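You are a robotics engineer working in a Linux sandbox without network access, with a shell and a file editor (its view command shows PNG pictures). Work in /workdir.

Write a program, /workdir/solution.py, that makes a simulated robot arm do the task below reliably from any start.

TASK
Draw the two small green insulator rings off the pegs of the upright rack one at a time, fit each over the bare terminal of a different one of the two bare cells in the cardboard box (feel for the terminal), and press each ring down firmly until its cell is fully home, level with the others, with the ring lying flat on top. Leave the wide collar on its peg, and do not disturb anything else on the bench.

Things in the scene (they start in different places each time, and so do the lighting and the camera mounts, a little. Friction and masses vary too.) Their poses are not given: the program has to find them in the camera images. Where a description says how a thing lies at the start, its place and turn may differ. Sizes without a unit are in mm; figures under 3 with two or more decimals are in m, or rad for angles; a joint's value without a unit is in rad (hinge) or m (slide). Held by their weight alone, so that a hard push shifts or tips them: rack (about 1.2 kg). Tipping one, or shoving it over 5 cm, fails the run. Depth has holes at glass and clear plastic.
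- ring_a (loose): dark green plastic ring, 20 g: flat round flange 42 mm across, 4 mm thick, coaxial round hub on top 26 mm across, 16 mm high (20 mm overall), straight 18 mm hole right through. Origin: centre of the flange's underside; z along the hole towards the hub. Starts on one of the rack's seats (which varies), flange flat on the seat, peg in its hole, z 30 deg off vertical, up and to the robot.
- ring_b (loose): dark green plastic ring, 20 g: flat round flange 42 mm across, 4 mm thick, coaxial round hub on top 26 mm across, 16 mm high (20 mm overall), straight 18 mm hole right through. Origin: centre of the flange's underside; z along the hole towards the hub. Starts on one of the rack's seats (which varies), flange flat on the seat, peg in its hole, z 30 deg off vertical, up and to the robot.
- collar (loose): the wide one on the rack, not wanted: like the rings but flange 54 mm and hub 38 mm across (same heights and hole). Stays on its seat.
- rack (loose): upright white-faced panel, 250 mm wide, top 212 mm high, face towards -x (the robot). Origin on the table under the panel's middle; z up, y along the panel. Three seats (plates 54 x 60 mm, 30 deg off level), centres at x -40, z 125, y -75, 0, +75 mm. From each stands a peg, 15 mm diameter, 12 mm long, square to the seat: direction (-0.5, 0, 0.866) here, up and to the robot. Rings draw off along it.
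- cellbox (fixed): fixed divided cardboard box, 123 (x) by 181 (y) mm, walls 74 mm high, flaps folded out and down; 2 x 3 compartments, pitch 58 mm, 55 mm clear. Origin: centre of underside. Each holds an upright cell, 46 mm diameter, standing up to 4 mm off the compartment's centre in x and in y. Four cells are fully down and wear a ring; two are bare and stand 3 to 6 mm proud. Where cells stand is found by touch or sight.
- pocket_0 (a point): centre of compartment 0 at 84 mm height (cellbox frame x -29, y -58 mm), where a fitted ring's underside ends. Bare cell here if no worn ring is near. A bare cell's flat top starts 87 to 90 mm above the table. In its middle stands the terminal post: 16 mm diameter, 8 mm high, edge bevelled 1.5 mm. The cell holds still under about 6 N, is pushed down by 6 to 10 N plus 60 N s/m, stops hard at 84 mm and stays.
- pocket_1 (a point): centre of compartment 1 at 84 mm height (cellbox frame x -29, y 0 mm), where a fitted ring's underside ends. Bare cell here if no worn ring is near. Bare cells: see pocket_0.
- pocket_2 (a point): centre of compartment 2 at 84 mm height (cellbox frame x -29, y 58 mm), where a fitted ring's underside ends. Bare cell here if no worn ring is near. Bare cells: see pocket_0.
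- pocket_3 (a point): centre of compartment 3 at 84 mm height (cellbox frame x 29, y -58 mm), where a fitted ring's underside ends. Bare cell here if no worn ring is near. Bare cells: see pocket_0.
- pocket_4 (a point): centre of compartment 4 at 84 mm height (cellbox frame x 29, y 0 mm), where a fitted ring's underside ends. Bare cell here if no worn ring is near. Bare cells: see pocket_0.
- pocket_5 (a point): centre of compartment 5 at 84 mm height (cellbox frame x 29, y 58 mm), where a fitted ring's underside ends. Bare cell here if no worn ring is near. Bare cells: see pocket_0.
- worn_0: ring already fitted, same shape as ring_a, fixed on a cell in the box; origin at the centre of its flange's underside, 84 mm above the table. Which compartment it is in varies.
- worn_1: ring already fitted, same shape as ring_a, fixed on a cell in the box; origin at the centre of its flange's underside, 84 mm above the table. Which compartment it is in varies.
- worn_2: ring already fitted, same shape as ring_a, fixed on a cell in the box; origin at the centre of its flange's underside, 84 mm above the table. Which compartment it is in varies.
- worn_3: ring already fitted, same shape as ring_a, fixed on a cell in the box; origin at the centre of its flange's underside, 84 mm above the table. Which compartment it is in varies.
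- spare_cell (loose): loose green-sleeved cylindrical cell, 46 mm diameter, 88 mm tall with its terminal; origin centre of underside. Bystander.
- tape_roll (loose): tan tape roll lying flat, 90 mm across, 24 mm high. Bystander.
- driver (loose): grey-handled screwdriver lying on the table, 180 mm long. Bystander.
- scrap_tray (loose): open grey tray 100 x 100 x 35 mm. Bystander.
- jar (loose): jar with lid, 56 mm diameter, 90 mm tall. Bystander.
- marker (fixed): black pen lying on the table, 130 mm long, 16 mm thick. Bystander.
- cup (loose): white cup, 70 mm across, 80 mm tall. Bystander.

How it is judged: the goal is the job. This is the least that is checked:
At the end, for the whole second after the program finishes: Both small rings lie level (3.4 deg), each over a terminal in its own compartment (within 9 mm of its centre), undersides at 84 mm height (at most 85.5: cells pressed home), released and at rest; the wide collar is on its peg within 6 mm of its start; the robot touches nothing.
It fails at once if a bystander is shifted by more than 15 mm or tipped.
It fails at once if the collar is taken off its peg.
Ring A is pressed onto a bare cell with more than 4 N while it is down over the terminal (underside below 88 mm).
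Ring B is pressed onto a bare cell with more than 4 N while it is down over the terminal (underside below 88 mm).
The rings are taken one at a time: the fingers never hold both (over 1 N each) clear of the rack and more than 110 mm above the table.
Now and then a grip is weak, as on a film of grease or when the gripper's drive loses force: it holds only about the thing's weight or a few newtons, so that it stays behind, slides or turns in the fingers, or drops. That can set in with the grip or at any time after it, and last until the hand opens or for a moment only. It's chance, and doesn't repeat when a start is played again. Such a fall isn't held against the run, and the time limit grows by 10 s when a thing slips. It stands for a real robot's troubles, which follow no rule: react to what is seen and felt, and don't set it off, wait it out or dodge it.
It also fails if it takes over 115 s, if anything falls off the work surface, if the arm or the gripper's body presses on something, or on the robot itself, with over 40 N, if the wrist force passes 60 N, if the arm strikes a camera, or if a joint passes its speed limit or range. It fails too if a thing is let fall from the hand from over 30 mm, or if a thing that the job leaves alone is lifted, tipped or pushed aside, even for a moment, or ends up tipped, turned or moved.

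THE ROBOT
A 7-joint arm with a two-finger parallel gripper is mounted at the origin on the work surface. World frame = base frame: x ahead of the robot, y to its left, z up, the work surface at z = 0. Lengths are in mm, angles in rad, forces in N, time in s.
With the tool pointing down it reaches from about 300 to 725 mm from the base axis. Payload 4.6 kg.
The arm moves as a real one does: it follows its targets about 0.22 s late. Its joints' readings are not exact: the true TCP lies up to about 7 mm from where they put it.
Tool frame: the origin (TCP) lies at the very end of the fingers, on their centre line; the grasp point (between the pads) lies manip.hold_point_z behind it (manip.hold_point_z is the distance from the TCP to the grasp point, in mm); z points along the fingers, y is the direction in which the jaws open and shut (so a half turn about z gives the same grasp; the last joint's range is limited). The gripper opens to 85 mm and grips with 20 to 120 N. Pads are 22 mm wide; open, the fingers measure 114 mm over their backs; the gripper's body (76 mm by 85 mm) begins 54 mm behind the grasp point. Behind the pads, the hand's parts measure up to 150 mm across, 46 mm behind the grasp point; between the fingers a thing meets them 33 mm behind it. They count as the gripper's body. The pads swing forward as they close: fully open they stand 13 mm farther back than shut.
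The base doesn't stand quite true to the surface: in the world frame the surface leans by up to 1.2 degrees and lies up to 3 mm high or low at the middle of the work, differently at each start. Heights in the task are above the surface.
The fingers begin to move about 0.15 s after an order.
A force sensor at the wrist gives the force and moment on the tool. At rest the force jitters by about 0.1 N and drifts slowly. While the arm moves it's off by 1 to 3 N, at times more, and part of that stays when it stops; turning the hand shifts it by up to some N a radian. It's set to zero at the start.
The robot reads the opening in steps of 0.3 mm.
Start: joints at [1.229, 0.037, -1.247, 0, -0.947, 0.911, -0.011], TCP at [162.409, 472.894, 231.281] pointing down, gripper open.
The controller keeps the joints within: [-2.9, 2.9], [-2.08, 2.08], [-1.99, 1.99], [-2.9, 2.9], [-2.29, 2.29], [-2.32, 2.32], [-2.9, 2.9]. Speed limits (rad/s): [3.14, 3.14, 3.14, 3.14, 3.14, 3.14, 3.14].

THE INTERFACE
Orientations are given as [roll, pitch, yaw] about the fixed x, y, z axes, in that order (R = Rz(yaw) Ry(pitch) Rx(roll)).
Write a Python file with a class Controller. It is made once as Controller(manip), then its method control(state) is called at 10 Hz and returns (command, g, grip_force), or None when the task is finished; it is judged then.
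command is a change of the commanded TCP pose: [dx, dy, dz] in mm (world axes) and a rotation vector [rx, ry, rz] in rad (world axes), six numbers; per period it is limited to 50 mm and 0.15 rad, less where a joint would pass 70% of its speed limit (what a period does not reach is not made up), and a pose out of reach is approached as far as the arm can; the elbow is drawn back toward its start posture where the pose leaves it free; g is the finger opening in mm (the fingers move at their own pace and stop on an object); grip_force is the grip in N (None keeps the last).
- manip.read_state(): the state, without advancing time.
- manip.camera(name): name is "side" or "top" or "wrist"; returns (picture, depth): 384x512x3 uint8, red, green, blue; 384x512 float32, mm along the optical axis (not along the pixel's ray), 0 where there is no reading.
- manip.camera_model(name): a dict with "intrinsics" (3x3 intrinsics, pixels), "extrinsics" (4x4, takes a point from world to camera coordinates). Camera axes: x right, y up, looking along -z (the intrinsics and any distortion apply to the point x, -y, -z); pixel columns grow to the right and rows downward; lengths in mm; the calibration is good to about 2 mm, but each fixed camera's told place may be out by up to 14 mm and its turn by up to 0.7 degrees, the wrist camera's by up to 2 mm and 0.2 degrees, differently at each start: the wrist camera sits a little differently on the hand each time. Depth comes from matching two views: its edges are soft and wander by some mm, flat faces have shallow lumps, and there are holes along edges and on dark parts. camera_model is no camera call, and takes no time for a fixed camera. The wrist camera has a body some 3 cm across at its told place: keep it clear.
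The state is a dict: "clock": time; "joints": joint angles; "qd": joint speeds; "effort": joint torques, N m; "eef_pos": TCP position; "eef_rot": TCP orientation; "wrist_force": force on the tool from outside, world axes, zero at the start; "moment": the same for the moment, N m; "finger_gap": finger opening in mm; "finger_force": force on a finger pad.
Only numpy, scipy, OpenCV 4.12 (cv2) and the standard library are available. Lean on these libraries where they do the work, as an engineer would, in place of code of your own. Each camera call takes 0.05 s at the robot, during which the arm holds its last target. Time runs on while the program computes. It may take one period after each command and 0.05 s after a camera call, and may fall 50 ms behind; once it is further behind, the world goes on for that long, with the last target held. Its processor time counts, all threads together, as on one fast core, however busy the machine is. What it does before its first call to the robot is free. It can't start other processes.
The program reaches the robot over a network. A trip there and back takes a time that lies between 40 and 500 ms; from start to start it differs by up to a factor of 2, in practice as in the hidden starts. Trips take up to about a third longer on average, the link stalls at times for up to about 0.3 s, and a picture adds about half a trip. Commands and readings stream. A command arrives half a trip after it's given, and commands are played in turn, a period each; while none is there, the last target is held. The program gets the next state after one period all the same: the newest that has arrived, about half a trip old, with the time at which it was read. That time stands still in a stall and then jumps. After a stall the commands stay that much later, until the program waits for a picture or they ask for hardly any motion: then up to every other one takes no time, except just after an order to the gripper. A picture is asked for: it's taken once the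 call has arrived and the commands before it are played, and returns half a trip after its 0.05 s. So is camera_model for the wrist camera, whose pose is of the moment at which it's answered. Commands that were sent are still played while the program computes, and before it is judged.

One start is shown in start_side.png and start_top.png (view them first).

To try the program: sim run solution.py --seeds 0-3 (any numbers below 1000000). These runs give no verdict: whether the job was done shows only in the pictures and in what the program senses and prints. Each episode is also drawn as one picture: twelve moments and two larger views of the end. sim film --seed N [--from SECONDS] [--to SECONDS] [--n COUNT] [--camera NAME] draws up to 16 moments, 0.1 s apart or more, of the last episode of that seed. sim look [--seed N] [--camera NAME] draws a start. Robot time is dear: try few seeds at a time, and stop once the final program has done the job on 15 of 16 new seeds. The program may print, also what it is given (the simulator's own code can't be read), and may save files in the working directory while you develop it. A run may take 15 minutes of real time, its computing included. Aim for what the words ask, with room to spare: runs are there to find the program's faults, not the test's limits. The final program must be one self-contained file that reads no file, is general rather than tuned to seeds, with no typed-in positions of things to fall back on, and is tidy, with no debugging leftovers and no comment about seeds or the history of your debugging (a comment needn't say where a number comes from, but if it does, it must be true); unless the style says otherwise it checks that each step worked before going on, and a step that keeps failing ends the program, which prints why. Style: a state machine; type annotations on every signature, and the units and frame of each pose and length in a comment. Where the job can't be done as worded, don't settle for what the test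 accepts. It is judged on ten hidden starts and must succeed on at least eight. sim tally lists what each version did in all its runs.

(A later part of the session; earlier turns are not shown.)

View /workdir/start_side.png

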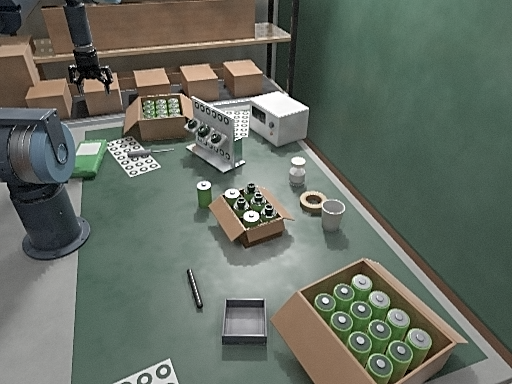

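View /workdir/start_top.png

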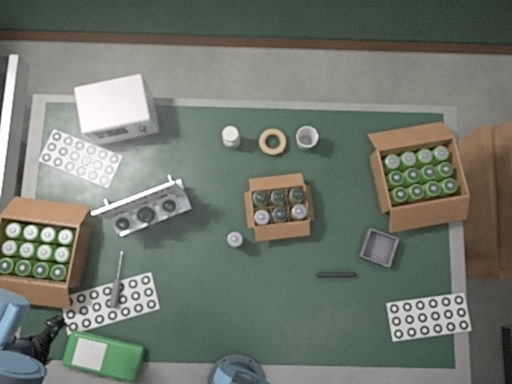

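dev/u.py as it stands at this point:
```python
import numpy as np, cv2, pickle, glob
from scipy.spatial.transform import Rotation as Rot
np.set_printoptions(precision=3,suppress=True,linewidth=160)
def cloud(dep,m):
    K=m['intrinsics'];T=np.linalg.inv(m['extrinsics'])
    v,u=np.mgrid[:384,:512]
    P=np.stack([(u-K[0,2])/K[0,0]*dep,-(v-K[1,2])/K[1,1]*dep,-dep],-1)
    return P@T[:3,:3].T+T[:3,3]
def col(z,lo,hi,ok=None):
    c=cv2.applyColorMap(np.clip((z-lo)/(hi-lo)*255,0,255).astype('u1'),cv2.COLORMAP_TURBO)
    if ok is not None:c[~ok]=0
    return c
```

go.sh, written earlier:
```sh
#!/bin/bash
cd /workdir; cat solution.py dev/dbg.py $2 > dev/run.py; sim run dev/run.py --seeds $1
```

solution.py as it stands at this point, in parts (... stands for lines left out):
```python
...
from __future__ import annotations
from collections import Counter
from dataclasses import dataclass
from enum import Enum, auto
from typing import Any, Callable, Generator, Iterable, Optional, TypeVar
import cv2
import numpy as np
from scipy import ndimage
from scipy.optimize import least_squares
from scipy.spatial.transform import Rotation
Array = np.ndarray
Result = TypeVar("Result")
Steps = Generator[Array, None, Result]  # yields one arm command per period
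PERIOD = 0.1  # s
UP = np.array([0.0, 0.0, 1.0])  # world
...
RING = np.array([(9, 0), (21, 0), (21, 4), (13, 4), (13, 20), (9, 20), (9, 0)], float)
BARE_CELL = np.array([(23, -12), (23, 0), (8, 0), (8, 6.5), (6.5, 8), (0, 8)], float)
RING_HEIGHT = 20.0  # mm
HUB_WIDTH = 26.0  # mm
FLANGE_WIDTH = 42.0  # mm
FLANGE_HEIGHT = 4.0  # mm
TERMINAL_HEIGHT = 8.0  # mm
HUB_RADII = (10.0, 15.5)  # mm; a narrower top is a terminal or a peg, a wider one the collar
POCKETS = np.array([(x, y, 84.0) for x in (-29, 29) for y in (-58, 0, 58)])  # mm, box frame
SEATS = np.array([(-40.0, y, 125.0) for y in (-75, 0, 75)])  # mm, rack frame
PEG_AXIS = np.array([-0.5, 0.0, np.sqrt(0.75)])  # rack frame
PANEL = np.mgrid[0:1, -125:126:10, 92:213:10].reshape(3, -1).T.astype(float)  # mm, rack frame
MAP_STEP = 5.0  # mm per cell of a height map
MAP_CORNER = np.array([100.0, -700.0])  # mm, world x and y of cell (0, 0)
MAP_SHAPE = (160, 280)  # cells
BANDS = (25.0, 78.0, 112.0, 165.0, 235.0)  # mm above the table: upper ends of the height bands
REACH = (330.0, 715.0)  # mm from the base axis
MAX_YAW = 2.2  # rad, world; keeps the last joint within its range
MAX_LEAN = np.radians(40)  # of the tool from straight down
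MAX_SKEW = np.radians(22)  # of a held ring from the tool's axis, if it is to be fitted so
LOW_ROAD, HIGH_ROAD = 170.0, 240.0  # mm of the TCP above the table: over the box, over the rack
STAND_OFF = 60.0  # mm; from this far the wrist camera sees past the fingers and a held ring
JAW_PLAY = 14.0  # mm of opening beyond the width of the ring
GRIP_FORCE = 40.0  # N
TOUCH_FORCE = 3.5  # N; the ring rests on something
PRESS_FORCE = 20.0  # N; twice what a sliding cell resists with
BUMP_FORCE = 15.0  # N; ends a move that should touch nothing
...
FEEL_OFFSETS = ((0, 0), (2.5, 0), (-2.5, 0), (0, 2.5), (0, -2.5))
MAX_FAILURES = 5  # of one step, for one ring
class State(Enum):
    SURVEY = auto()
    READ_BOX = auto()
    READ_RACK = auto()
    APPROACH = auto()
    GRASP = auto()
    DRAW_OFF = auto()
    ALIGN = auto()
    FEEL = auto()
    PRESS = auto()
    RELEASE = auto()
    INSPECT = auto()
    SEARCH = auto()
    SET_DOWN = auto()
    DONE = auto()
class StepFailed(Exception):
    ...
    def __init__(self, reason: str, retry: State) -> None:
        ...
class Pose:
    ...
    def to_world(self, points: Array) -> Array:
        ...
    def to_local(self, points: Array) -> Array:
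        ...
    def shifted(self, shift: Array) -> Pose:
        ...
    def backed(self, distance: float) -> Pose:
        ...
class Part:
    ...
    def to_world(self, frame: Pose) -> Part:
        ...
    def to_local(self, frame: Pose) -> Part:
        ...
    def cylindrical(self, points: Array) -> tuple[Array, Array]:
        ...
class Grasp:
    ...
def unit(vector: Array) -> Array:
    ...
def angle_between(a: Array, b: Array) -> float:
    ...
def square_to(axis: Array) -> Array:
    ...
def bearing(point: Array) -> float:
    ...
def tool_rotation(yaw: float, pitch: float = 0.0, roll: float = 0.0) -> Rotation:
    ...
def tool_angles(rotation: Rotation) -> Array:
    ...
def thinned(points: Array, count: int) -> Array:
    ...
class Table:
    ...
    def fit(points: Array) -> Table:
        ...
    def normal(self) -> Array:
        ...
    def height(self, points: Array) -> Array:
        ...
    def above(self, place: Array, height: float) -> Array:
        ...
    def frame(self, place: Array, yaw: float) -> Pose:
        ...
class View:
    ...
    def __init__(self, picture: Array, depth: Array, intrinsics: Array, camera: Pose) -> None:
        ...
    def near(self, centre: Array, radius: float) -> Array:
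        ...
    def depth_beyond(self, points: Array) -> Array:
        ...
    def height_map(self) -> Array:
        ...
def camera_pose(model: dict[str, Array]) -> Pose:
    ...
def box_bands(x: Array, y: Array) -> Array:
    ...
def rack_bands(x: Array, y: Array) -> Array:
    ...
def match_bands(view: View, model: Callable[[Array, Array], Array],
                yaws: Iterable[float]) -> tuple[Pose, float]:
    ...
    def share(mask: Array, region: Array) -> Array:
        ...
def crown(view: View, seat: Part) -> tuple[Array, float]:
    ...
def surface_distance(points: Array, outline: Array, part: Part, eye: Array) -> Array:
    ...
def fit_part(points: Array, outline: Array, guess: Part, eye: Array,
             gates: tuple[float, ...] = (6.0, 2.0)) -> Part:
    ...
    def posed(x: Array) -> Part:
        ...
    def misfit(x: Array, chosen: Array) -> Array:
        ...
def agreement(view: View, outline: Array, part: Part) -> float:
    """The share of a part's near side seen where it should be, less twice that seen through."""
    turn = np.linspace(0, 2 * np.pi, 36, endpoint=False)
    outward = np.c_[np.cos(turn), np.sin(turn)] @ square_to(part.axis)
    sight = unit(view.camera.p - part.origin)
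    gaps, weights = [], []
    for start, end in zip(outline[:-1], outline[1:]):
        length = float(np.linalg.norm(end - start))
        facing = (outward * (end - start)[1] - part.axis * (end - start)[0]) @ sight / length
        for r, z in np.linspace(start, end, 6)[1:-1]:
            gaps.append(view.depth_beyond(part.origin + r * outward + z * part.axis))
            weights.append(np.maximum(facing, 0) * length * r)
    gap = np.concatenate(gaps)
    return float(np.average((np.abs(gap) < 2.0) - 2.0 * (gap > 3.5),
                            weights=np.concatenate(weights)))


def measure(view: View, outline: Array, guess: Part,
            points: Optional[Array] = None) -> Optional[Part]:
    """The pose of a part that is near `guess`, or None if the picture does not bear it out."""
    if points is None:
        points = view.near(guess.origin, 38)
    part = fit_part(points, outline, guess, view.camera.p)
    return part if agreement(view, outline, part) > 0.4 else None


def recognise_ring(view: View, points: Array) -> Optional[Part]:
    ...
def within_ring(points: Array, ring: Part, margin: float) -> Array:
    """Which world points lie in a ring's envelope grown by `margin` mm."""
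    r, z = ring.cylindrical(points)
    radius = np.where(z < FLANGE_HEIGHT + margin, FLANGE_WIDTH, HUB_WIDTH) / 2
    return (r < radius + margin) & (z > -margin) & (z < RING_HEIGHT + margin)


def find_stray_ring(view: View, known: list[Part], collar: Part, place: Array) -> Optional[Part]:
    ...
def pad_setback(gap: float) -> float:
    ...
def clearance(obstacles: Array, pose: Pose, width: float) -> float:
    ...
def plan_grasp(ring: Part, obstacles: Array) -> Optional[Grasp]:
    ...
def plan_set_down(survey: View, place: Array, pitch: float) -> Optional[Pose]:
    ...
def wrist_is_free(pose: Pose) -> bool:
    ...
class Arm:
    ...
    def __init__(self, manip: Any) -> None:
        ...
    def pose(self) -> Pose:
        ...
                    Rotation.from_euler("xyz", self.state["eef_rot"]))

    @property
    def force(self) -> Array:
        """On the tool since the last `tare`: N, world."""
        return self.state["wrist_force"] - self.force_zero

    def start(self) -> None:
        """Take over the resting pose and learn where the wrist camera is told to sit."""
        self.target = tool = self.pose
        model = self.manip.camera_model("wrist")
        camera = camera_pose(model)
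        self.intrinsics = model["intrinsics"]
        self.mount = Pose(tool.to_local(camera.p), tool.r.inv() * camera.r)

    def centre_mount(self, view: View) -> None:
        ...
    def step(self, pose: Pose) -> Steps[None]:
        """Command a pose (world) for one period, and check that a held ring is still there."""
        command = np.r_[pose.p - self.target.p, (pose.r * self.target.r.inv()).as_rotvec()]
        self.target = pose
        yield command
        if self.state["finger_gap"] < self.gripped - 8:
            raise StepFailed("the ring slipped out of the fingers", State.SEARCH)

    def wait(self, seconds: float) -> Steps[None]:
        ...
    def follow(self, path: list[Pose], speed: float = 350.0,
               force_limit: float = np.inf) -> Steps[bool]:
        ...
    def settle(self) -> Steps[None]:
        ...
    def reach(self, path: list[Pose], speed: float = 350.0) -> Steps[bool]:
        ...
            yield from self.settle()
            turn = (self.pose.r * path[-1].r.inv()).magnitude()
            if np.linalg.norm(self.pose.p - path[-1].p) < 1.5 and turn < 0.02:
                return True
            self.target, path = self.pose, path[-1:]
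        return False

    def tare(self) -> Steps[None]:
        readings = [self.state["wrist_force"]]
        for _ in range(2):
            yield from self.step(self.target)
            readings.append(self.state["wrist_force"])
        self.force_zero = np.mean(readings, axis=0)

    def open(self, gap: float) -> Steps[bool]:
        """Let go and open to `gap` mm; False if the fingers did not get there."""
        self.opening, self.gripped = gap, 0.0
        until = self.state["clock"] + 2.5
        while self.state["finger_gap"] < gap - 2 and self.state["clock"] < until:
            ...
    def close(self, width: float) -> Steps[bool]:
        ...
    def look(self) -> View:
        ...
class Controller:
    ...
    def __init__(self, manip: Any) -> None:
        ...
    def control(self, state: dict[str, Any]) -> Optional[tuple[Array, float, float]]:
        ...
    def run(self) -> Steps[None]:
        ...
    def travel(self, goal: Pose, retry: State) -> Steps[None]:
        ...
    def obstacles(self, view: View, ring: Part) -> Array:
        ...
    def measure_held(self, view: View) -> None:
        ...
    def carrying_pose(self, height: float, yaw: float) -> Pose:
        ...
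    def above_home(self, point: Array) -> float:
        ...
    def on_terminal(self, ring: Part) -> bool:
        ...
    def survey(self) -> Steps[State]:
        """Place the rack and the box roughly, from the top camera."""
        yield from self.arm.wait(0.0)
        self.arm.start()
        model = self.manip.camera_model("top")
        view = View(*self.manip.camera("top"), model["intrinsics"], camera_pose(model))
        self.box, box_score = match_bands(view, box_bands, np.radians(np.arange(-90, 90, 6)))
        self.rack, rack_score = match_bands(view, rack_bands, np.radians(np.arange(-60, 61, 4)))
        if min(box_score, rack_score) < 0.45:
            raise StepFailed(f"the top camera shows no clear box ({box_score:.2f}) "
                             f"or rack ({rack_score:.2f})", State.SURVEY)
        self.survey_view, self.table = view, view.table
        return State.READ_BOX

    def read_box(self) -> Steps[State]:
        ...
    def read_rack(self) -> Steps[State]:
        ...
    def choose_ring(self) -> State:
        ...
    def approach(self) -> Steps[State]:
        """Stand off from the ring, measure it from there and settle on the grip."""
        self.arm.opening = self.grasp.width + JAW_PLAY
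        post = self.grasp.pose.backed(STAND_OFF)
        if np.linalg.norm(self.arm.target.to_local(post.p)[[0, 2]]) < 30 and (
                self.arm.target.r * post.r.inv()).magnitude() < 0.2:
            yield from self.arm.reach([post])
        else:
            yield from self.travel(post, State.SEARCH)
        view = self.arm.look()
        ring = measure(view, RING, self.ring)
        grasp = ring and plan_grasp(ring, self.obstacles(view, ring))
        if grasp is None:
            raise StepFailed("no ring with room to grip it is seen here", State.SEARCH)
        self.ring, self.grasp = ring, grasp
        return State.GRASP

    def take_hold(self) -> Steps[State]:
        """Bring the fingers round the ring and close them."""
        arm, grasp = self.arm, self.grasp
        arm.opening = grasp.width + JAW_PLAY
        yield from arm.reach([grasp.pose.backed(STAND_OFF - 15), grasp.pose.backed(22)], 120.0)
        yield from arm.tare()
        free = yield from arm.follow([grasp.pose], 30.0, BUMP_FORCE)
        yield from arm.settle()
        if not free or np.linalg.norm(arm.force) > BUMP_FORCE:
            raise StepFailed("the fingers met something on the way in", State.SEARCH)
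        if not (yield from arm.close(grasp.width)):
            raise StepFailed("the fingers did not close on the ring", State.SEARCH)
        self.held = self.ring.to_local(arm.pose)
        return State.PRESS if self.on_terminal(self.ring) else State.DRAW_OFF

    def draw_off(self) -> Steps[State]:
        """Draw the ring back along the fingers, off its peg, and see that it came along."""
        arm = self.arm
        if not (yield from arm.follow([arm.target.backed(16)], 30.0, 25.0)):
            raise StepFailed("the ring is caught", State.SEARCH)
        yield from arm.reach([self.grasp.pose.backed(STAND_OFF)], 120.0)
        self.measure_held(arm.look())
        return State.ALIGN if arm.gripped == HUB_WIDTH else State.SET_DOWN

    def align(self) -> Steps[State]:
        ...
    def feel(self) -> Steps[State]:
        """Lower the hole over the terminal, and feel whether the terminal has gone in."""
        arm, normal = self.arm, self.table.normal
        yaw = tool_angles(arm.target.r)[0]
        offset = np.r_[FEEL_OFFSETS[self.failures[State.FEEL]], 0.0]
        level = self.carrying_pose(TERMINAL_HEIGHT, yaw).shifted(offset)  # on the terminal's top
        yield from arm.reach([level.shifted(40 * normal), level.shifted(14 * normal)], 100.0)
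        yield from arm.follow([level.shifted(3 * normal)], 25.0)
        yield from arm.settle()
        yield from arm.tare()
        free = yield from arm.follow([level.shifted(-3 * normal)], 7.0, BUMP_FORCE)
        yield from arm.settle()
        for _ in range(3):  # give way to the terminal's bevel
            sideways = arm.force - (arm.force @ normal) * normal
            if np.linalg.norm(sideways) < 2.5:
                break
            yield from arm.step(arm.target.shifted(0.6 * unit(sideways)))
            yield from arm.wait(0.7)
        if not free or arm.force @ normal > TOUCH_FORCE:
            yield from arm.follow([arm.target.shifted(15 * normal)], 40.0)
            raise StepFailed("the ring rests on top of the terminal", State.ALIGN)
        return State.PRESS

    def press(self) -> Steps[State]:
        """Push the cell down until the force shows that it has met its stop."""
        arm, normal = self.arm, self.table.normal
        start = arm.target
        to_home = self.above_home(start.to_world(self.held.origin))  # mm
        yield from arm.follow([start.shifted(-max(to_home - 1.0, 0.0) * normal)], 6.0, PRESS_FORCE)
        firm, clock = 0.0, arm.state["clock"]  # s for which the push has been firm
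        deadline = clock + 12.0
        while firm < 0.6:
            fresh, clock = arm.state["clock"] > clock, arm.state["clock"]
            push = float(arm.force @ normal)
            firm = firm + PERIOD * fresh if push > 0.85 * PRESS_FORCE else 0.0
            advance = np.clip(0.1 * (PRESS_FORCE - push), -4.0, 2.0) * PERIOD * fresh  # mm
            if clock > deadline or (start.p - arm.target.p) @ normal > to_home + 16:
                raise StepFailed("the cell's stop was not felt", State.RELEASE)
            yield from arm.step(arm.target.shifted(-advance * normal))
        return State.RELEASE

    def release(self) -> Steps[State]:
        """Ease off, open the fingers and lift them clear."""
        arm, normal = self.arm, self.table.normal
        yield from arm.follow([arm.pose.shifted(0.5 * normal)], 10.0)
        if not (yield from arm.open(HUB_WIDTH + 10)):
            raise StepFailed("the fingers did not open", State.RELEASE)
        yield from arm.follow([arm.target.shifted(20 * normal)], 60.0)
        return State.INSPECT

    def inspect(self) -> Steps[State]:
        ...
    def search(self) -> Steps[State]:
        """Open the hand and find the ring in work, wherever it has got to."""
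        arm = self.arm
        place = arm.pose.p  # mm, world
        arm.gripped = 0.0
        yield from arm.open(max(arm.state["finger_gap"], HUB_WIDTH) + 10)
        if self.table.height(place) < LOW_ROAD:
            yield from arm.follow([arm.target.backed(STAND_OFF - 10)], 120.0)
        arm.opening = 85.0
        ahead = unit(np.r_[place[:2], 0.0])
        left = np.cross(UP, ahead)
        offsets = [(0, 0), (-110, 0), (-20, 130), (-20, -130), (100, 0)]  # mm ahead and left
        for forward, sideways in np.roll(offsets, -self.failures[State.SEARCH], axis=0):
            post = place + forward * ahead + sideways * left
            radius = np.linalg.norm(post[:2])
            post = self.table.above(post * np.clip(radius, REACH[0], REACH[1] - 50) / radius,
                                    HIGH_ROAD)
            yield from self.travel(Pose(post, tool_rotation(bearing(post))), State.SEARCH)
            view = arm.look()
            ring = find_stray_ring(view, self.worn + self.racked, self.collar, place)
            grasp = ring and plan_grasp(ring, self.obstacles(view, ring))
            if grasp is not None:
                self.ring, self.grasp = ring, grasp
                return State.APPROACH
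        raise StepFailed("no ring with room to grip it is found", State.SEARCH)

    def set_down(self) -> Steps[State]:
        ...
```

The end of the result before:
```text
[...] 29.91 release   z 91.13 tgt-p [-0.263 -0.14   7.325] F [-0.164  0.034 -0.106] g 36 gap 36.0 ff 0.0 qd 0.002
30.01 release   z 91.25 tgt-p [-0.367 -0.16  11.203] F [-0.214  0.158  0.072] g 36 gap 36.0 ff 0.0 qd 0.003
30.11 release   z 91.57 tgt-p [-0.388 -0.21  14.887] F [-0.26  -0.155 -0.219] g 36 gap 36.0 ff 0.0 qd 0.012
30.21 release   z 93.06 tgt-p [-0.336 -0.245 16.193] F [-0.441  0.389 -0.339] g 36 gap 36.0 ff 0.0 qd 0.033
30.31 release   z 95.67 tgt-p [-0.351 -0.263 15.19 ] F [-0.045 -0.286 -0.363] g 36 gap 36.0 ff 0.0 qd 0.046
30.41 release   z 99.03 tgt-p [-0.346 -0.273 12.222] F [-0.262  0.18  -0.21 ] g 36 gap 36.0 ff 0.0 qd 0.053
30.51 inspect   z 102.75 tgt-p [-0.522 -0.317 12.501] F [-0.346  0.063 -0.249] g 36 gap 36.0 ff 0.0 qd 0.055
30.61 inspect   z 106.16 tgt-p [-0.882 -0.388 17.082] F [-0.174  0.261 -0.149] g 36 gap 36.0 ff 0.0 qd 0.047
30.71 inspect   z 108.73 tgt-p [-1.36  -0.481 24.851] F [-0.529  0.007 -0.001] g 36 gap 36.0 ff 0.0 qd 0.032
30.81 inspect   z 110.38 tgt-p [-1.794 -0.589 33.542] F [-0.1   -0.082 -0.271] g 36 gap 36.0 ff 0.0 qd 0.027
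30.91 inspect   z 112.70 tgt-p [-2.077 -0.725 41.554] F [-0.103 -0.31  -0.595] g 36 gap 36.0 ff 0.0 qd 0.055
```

```bash
cd /workdir/dev; cat > lv.py <<'E'
import sys;sys.path.insert(0,'/workdir')
from u import *
from solution import *
import time
def load(f):
    V,L=pickle.load(open(glob.glob(f)[0],'rb'))
    return [(c,st,View(im,dep,K,Pose(p,Rotation.from_quat(q)))) for c,st,im,dep,K,p,q in V],L
def sheet(V,out='/workdir/m.png',w=4):
    ims=[]
    for c,st,v in V:
        im=v.picture[...,::-1].copy();cv2.putText(im,f"{c} {st['clock']:.1f}",(5,18),0,.6,(0,255,255),2);ims.append(im)
    while len(ims)%w:ims.append(ims[0]*0)
    cv2.imwrite(out,np.vstack([np.hstack(ims[i:i+w]) for i in range(0,len(ims),w)]))
if __name__=='__main__':
    V,L=load(sys.argv[1]);a,b=(map(float,sys.argv[2:4]) if len(sys.argv)>2 else (0,999));sheet([v for v in V if a<=v[1]['clock']<=b])
E
python3 lv.py '../data/r_13891*'; cat > t2.py <<'E'
from lv import *
V,L=load('../data/r_13873*')
c,st,v=V[2];C=Controller(None);C.arm.state=st;C.rack=v.table.frame(np.array([685,220.]),.05)
ring=measure(v,RING,Part(np.array([636.65,211.64,131.35]),unit(np.array([-.52,-.05,.85]))))
t=time.time();O=C.obstacles(v,ring);print(len(O),time.time()-t);t=time.time();g=plan_grasp(ring,O);print(np.degrees(tool_angles(g.pose.r)),time.time()-t)
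r,z=ring.cylindrical(O);k=(r<30)&(z>2);print(np.c_[r,z][k])
for c,st,v in V:
    if c in('draw_off','align'):
        C.arm.state=st;C.arm.gripped=26;C.held=Part(np.array([0,0,6.]),-UP);C.measure_held(v);print(c,agreement(v,RING,C.held.to_world(C.arm.pose)))
E
python3 t2.py
```

View /workdir/m.png

```text
7505 0.014963626861572266
[  6.423 -31.786   0.   ] 0.0808103084564209
[[24.52   2.468]
 [27.737  2.004]
 [16.515  7.179]
 [16.293  9.384]
 [24.88   2.636]
 [29.096  2.073]]
draw_off 0.45755696731024903
align 0.4816398740380159
draw_off 0.43509235649883105
align 0.456868174003975
```

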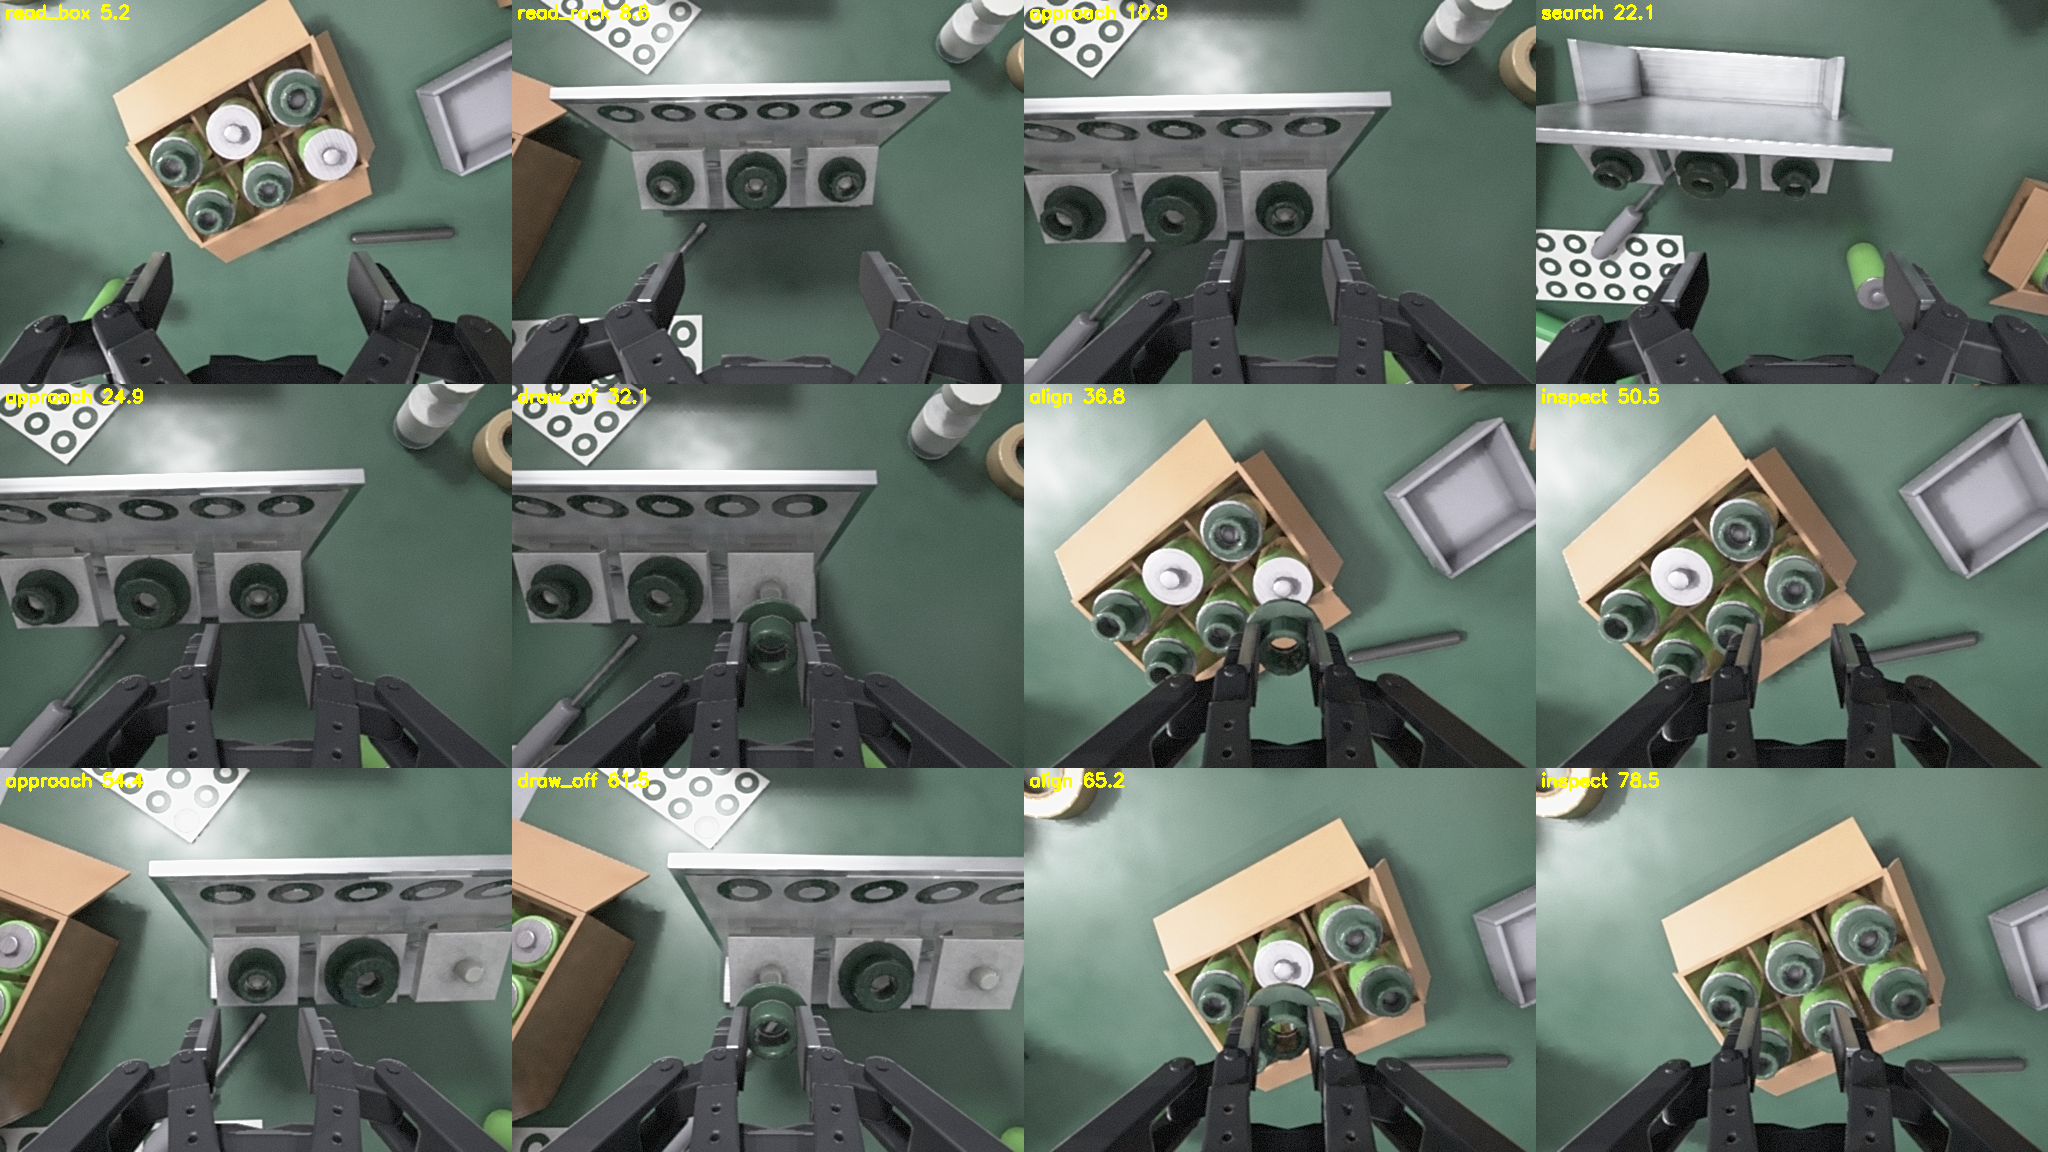

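```bash
cd /workdir; cat > dev/ed.py <<'E'
s=open('/workdir/solution.py').read()
def rep(a,b):
    global s
    assert s.count(a)==1,(s.count(a),a); s=s.replace(a,b); open('/workdir/solution.py','w').write(s)
E
cd dev; python3 - <<'E'
from ed import rep
rep('''    radius = np.where(z < FLANGE_HEIGHT + margin, FLANGE_WIDTH, HUB_WIDTH) / 2
''','''    radius = np.interp(z, (FLANGE_HEIGHT, RING_HEIGHT), (FLANGE_WIDTH, HUB_WIDTH)) / 2
''')
rep("lie in a ring's envelope grown","lie in a ring's convex hull grown")
rep('''    gap = np.concatenate(gaps)
    return float(np.average((np.abs(gap) < 2.0) - 2.0 * (gap > 3.5),
                            weights=np.concatenate(weights)))
''','''    gap, weight = np.concatenate(gaps), np.concatenate(weights)
    read = max(weight @ np.isfinite(gap), 0.6 * weight.sum())
    return float(weight @ ((np.abs(gap) < 2.0) - 2.0 * (gap > 3.5)) / read)
''')
rep("outline, part) > 0.4 else","outline, part) > 0.28 else")
rep('''        if self.state["finger_gap"] < self.gripped - 8:
''','''        if self.state["finger_gap"] < self.gripped - 8:
            self.gripped = 0.0
''')
rep('''        yield from arm.reach([grasp.pose.backed(STAND_OFF - 15), grasp.pose.backed(22)], 120.0)
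        yield from arm.tare()
        free = yield from arm.follow([grasp.pose], 30.0, BUMP_FORCE)
''','''        if (arm.target.r * grasp.pose.r.inv()).magnitude() > 0.2:
            yield from self.travel(grasp.pose.backed(STAND_OFF), State.SEARCH)
        if not (yield from arm.reach([grasp.pose.backed(STAND_OFF - 15), grasp.pose.backed(20)],
                                     150.0)):
            raise StepFailed("the arm did not get to the ring", State.SEARCH)
        arm.tare()
        free = yield from arm.follow([grasp.pose], 35.0, BUMP_FORCE)
''')
rep('''        self.held = self.ring.to_local(arm.pose)
''','''        if arm.state["finger_force"] < GRIP_FORCE / 4:
            yield from arm.open(grasp.width + JAW_PLAY)
            raise StepFailed("the grip is weak", State.APPROACH)
        self.held = self.ring.to_local(arm.pose)
''')
rep('''    def tare(self) -> Steps[None]:
        readings = [self.state["wrist_force"]]
        for _ in range(2):
            yield from self.step(self.target)
            readings.append(self.state["wrist_force"])
        self.force_zero = np.mean(readings, axis=0)
''','''    def tare(self) -> None:
        """Take the present wrist force as zero. The arm must be at rest and touch nothing."""
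        self.force_zero = np.array(self.state["wrist_force"])
''')
rep('''        if np.linalg.norm(self.arm.target.to_local(post.p)[[0, 2]]) < 30 and (
                self.arm.target.r * post.r.inv()).magnitude() < 0.2:
            yield from self.arm.reach([post])
''','''        x, y, z = post.to_local(self.arm.target.p)
        if (self.arm.target.r * post.r.inv()).magnitude() < 0.2 and (
                np.hypot(x, y) < (100 if z < 0 else 10)):  # above the ring, or in line with it
            yield from self.arm.reach([post], 200.0)
''')
rep('''        if not (yield from arm.follow([arm.target.backed(16)], 30.0, 25.0)):
            raise StepFailed("the ring is caught", State.SEARCH)
        yield from arm.reach([self.grasp.pose.backed(STAND_OFF)], 120.0)
''','''        try:
            if not (yield from arm.follow([arm.target.backed(14)], 35.0, 25.0)):
                raise StepFailed("the ring is caught", State.APPROACH)
            yield from arm.reach([self.grasp.pose.backed(STAND_OFF)], 150.0)
        except StepFailed as failure:  # the ring is most likely where it was
            yield from arm.open(self.grasp.width + JAW_PLAY)
            raise StepFailed(str(failure), State.APPROACH) from failure
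''')
rep('''        yield from arm.reach([level.shifted(40 * normal), level.shifted(14 * normal)], 100.0)
        yield from arm.follow([level.shifted(3 * normal)], 25.0)
        yield from arm.settle()
        yield from arm.tare()
        free = yield from arm.follow([level.shifted(-3 * normal)], 7.0, BUMP_FORCE)
''','''        yield from arm.follow([level.shifted(40 * normal), level.shifted(16 * normal)], 120.0)
        yield from arm.reach([level.shifted(3 * normal)], 30.0)
        arm.tare()
        depth = min(3.0, self.above_home(self.cells[0].origin) + 1.5)  # mm the cell could give
        free = yield from arm.follow([level.shifted(-depth * normal)], 8.0, BUMP_FORCE)
''')
rep("[start.shifted(-max(to_home - 1.0, 0.0) * normal)], 6.0","[start.shifted(-max(to_home, 0.0) * normal)], 6.0")
rep('''        yield from arm.follow([arm.pose.shifted(0.5 * normal)], 10.0)
''','''        yield from arm.step(arm.pose.shifted(0.3 * normal))
        yield from arm.wait(0.3)
''')
rep("offsets = [(0, 0), (-110, 0), (-20, 130), (-20, -130), (100, 0)]","offsets = [(-50, 0), (-160, 0), (-40, 140), (-40, -140), (80, 0)]")
rep("        yield from arm.tare()\n        yield from arm.follow([low","        arm.tare()\n        yield from arm.follow([low")
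rep("        arm.gripped = 0.0\n        yield from arm.open(max","        yield from arm.open(max")
rep('''        yield from self.arm.wait(0.0)
        self.arm.start()''','''        yield from self.arm.step(self.arm.start())''')
rep('''    def start(self) -> None:
        """Take over the resting pose and learn where the wrist camera is told to sit."""''','''    def start(self) -> Pose:
        """Learn where the wrist camera is told to sit; returns the resting pose (world)."""''')
rep('''tool.r.inv() * camera.r)
''','''tool.r.inv() * camera.r)
        return tool
''')
E
cat > t3.py <<'E'
from lv import *
V,L=load('../data/r_13891*')
def sc(v,O,g):
    p=fit_part(v.near(g.origin,38),O,g,v.camera.p);return round(agreement(v,O,p),2),np.round(p.origin-g.origin,1)
r1=Part(np.array([520.44,194.08,127.17]),unit(np.array([-.51,-.16,.84])))
print('ring on seat',sc(V[2][2],RING,r1),'ring on empty seat',sc(V[8][2],RING,r1))
v=V[0][2];b=match_bands(v,box_bands,np.radians(np.arange(-8,9,2))+.09)[0]
for p in b.to_world(POCKETS):
    top,rad=crown(v,Part(p,UP));o=top.copy();o[2]=p[2]+3
    print(round(rad,1),'as ring',sc(v,RING,Part(o,UP)),'as cell',sc(v,BARE_CELL,Part(o,UP)))
C=Controller(None)
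for c,st,v in V:
    if c in('draw_off','align'):
        C.arm.state=st;C.arm.gripped=26;C.held=Part(np.array([0,0,6.]),-UP);C.measure_held(v);print(c,agreement(v,RING,C.held.to_world(C.arm.pose)),C.held)
        C.held=Part(np.array([0,0,6.]),unit(np.array([1,0,-.3])));t=time.time();C.measure_held(v);print('  bad prior',C.held,time.time()-t)
E
python3 t3.py
cat > inj_drop.py <<'E'
_n={}
def inject(s,st,r):
    # test only: let go of the first ring part-way through the carry
    if s.cur=='align' and 'done' not in _n:
        _n['k']=_n.get('k',0)+1
        k0=6+int(abs(s.box.p[0]*7+s.box.p[1]*3)//5)%12
        if k0<=_n['k']<k0+3: return r[0],45,r[2]
        if _n['k']>=k0+3: _n['done']=1; print('   dropped at',st['eef_pos'])
    return r
E
cd ..; dev/go.sh 8-11 dev/inj_drop.py
```

```text
ring on seat (0.65, array([ 0., -0.,  0.])) ring on empty seat (-0.11, array([ 2.1, -1.9, -4.6]))
6.7 as ring (0.02, array([ 0.7,  0.2, -3.8])) as cell (0.87, array([-0.8,  0.1,  0.1]))
12.3 as ring (0.65, array([-0.4,  0.4, -3.9])) as cell (0.28, array([-1.6,  0.1,  0.1]))
12.1 as ring (0.68, array([-0.9,  0.7, -3.9])) as cell (0.25, array([-2.1,  1.6, -0. ]))
12.1 as ring (0.76, array([ 0.1, -0.2, -4. ])) as cell (0.14, array([-1.4, -1.6, -0. ]))
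7.0 as ring (0.09, array([ 0. ,  0.4, -4.3])) as cell (0.89, array([-0.6,  0.5, -0.3]))
12.0 as ring (0.63, array([ 0.1,  0.3, -3.8])) as cell (0.19, array([-1. ,  1.2,  0.1]))
draw_off 0.4496208589670956 Part(origin=array([-0.683, -0.073,  5.936]), axis=array([ 0.011,  0.002, -1.   ]))
  bad prior Part(origin=array([-0.726, -0.056,  5.927]), axis=array([ 0.012,  0.002, -1.   ])) 0.17160797119140625
align 0.4638243726747637 Part(origin=array([-0.642,  0.03 ,  5.9  ]), axis=array([ 0.014, -0.003, -1.   ]))
  bad prior Part(origin=array([-0.642,  0.03 ,  5.9  ]), axis=array([ 0.014, -0.003, -1.   ])) 0.18157291412353516
draw_off 0.44825427481022107 Part(origin=array([-0.84 , -0.015,  5.77 ]), axis=array([ 0.008, -0.005, -1.   ]))
  bad prior Part(origin=array([-0.846, -0.012,  5.769]), axis=array([ 0.008, -0.005, -1.   ])) 0.18811869621276855
align 0.4448423381853009 Part(origin=array([-0.777,  0.032,  5.764]), axis=array([ 0.009, -0.005, -1.   ]))
  bad prior Part(origin=array([-0.777,  0.032,  5.765]), axis=array([ 0.009, -0.005, -1.   ])) 0.19019198417663574
seed 8: ran (63.22 s, 2.98 s of it while the program computed)
  peaks (forces smoothed over 0.04 s; joint_speed as a share of its limit): {'wrist_N': 24.18, 'joint_speed': 0.32}
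  printed:
        0.2 survey 
        5.4 read_box [ 530.   -260.      4.87] proud [6.1, 3.3] mount [  85.08   -1.53 -141.98]
        8.6 read_rack [565.   170.     5.81]
       10.8 approach ring [524.46  95.09 128.76] [-0.52 -0.06  0.85] w 26.0 ang [  6.79 -31.66  -0.  ] q [ 0.21 -0.61 -1.96 -0.03 -1.09  0.18  0.07]
       14.7 take_hold held [-0.52  0.15  5.95] [0.07 0.  ] gap 24.6 ff 39 F [-1.97 -0.51  3.62]
       17.4 draw_off held [-1.14  0.45  5.91] [1.34 0.03] gap 24.6 ff 39
       dropped at [ 494.98 -199.06  203.14]
    19.9 s, ALIGN: the ring slipped out of the fingers
       23.7 search ring [ 493.36 -211.07   94.05] [0.01 0.01 1.  ] w 26.0 ang [-20.     0.24  -0.51] q [-0.41  0.01 -1.24 -0.   -1.    0.9  -0.01]
       26.5 approach ring [ 493.54 -211.02   93.58] [-0.01  0.02  1.  ] w 26.0 ang [-20.    -0.87  -0.64] q [-0.41  0.16 -1.28 -0.01 -0.88  0.82 -0.06]
       30.3 take_hold held [-0.35  0.17  5.97] [0.07 0.01] gap 24.6 ff 39 F [-0.06 -0.18  3.83]
       33.6 press  F [-4.28  1.74 23.45] over home 0.6
       35.3 release 
    37.1 s: ring home, +0.0 mm from the others' level, leaning 0.5 deg
       37.1 inspect 
       40.5 approach ring [503.86 246.48 128.73] [-0.52 -0.07  0.85] w 26.0 ang [  7.55 -31.47   0.  ] q [ 0.71 -0.48 -1.9  -0.29 -0.95  0.32  0.59]
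       44.3 take_hold held [-0.45  0.29  5.95] [ 0.06 -0.01] gap 24.6 ff 39 F [-1.44 -0.92  4.32]
       46.9 draw_off held [-0.97  0.12  5.82] [1.16 0.3 ] gap 24.6 ff 39
       50.4 align held [-1.07  0.14  5.77] [ 1.42 -0.07] gap 24.6 ff 39
       54.3 feel  F [-0.16  0.05  0.07]
       58.2 press  F [-4.19  1.53 21.35] over home 0.2
       59.9 release 
    61.6 s: ring home, +0.2 mm from the others' level, leaning 0.5 deg
       61.6 inspect 
    Both rings are fitted and their cells are home.
    /workdir/data/r_14046_530_-260.pk
seed 9: ran (91.89 s, 6.52 s of it while the program computed)
  peaks (forces smoothed over 0.04 s; joint_speed as a share of its limit): {'wrist_N': 5.24, 'joint_speed': 0.31}
  printed:
        0.2 survey 
        5.4 read_box [ 620.   -175.      4.22] proud [5.0, 4.2] mount [  85.08   -3.06 -141.97]
        8.7 read_rack [680.   210.     3.49]
       10.7 approach ring [628.58 202.46 126.66] [-0.5  -0.14  0.86] w 26.0 ang [ 15.57 -30.98   0.  ] q [ 0.32 -0.2  -1.71 -0.02 -0.78  0.33  0.05]
       14.7 take_hold held [-0.86  0.14  6.06] [0.1 0. ] gap 24.6 ff 39 F [-1.42 -0.58  2.82]
       17.5 draw_off held [-1.49 -0.2   5.87] [ 0.7  -0.09] gap 24.6 ff 39
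       dropped at [600.99 -31.48 243.27]
    19.8 s, ALIGN: the ring slipped out of the fingers
    32.7 s, SEARCH: no ring with room to grip it is found
    47.3 s, SEARCH: no ring with room to grip it is found
    61.7 s, SEARCH: no ring with room to grip it is found
    76.4 s, SEARCH: no ring with room to grip it is found
    89.9 s, SEARCH: no ring with room to grip it is found
    Stopped: SEARCH failed 5 times.
    /workdir/data/r_14081_620_-175.pk
seed 10: stopped at 28.61 s: the force at the wrist passed 60 N (28.61 s, 2.62 s of it while the program computed)
  peaks (forces smoothed over 0.04 s; joint_speed as a share of its limit): {'wrist_N': 60.83, 'joint_speed': 0.4}
  printed:
        0.2 survey 
        5.1 read_box [ 530.   -175.      5.95] proud [3.9, 5.2] mount [  85.08   -1.05 -141.94]
        8.3 read_rack [670.   140.     8.76]
       10.2 approach ring [619.66 151.22 131.51] [-0.51  0.04  0.86] w 26.0 ang [ -4.65 -30.69   0.  ] q [ 0.46 -0.21 -1.71 -0.29 -0.82  0.39  0.61]
       14.0 take_hold held [-0.53  0.33  6.01] [ 0.08 -0.02] gap 24.6 ff 39 F [-3.04  0.35  4.07]
       16.7 draw_off held [-1.15 -0.16  6.19] [ 0.77 -0.  ] gap 24.6 ff 39
       dropped at [576.1  111.39 235.22]
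    18.3 s, ALIGN: the ring slipped out of the fingers
       23.2 search ring [554.95  16.21   7.18] [0.01 0.02 1.  ] w 26.0 ang [-49.99  -0.36  -1.22] q [-0.13 -0.35 -1.52 -0.   -1.15  0.82 -0.01]
       27.9 approach ring [556.08  16.03   5.03] [-0.02  0.01  1.  ] w 26.0 ang [-50.01  -1.     0.46] q [ 0.04  0.27 -1.35 -0.02 -0.8   0.74  0.91]
seed 11: ran (85.65 s, 3.56 s of it while the program computed)
  peaks (forces smoothed over 0.04 s; joint_speed as a share of its limit): {'wrist_N': 21.59, 'joint_speed': 0.32}
  printed:
        0.2 survey 
        5.1 read_box [ 505.  -235.     1.7] proud [4.6, 5.1] mount [  85.08   -2.83 -141.98]
        8.6 read_rack [605.  305.    0.7]
       10.6 approach ring [566.41 301.48 122.81] [-0.53 -0.02  0.85] w 26.0 ang [  1.94 -32.31   0.  ] q [ 0.76 -0.14 -1.67 -0.36 -0.8   0.42  0.79]
    15.1 s, GRASP: the grip is weak
       16.8 approach ring [566.48 301.66 122.92] [-0.53 -0.02  0.85] w 26.0 ang [  2.57 -31.89   0.  ] q [ 0.8  -0.18 -1.73 -0.41 -0.8   0.39  0.84]
       20.6 take_hold held [-0.43  0.27  5.97] [ 0.06 -0.01] gap 24.8 ff 39 F [-4.06 -0.82  5.79]
       23.2 draw_off held [-0.91 -0.07  6.13] [0.68 0.18] gap 24.6 ff 39
       dropped at [533.86 215.81 230.88]
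    25.0 s, ALIGN: the ring slipped out of the fingers
       27.6 search ring [548.28 109.56  -1.53] [-0.02  0.01  1.  ] w 26.0 ang [-10.    -1.27  -0.55] q [ 0.01 -0.01 -1.28 -0.   -0.97  0.9  -0.01]
       30.4 approach ring [547.6  111.63  -1.96] [-0.05  0.01  1.  ] w 26.0 ang [-10.01  -2.82  -0.03] q [ 0.2   0.24 -1.4  -0.02 -0.8   0.69  0.38]
       34.2 take_hold held [-0.14  0.19  6.01] [0.05 0.  ] gap 24.8 ff 37 F [ 0.14 -0.16  0.42]
       36.7 draw_off held [-0.87  0.07  5.64] [ 1.75 -0.15] gap 25.1 ff 30
       40.3 align held [-0.8   0.23  5.7 ] [ 1.63 -0.51] gap 25.1 ff 30
       44.0 feel  F [-0.19  0.27  0.12]
       49.0 press  F [-4.33  2.85 20.18] over home -0.8
       50.6 release 
    52.4 s: ring home, -0.3 mm from the others' level, leaning 0.5 deg
       52.4 inspect 
       56.3 approach ring [562.99 377.15 122.42] [-0.53 -0.02  0.85] w 26.0 ang [  2.23 -31.95   0.  ] q [ 0.88  0.02 -1.53 -0.41 -0.75  0.5   0.91]
    60.8 s, GRASP: the grip is weak
       62.5 approach ring [563.21 377.4  122.58] [-0.53 -0.02  0.85] w 26.0 ang [  2.02 -32.11   0.  ] q [ 0.9  -0.01 -1.57 -0.44 -0.76  0.47  0.94]
       66.2 take_hold held [-0.26  0.22  5.93] [ 0.05 -0.  ] gap 24.6 ff 39 F [-2.66 -0.27  4.07]
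       68.7 draw_off held [-0.98  0.16  6.01] [ 1.05 -0.02] gap 24.6 ff 39
       72.5 align held [-0.88 -0.07  6.09] [1.07 0.45] gap 24.6 ff 39
       76.3 feel  F [0.56 0.05 0.58]
       80.7 press  F [-4.14  2.01 21.3 ] over home 0.0
       82.4 release 
    84.1 s: ring home, +0.0 mm from the others' level, leaning 0.3 deg
       84.1 inspect 
    Both rings are fitted and their cells are home.
    /workdir/data/r_14071_505_-235.pk
seed 8 drawn, picture: /workdir/pics/film_20_8.png
seed 9 drawn, picture: /workdir/pics/film_20_9.png
seed 10 drawn, picture: /workdir/pics/film_20_10.png
seed 11 drawn, picture: /workdir/pics/film_20_11.png
4 run
```

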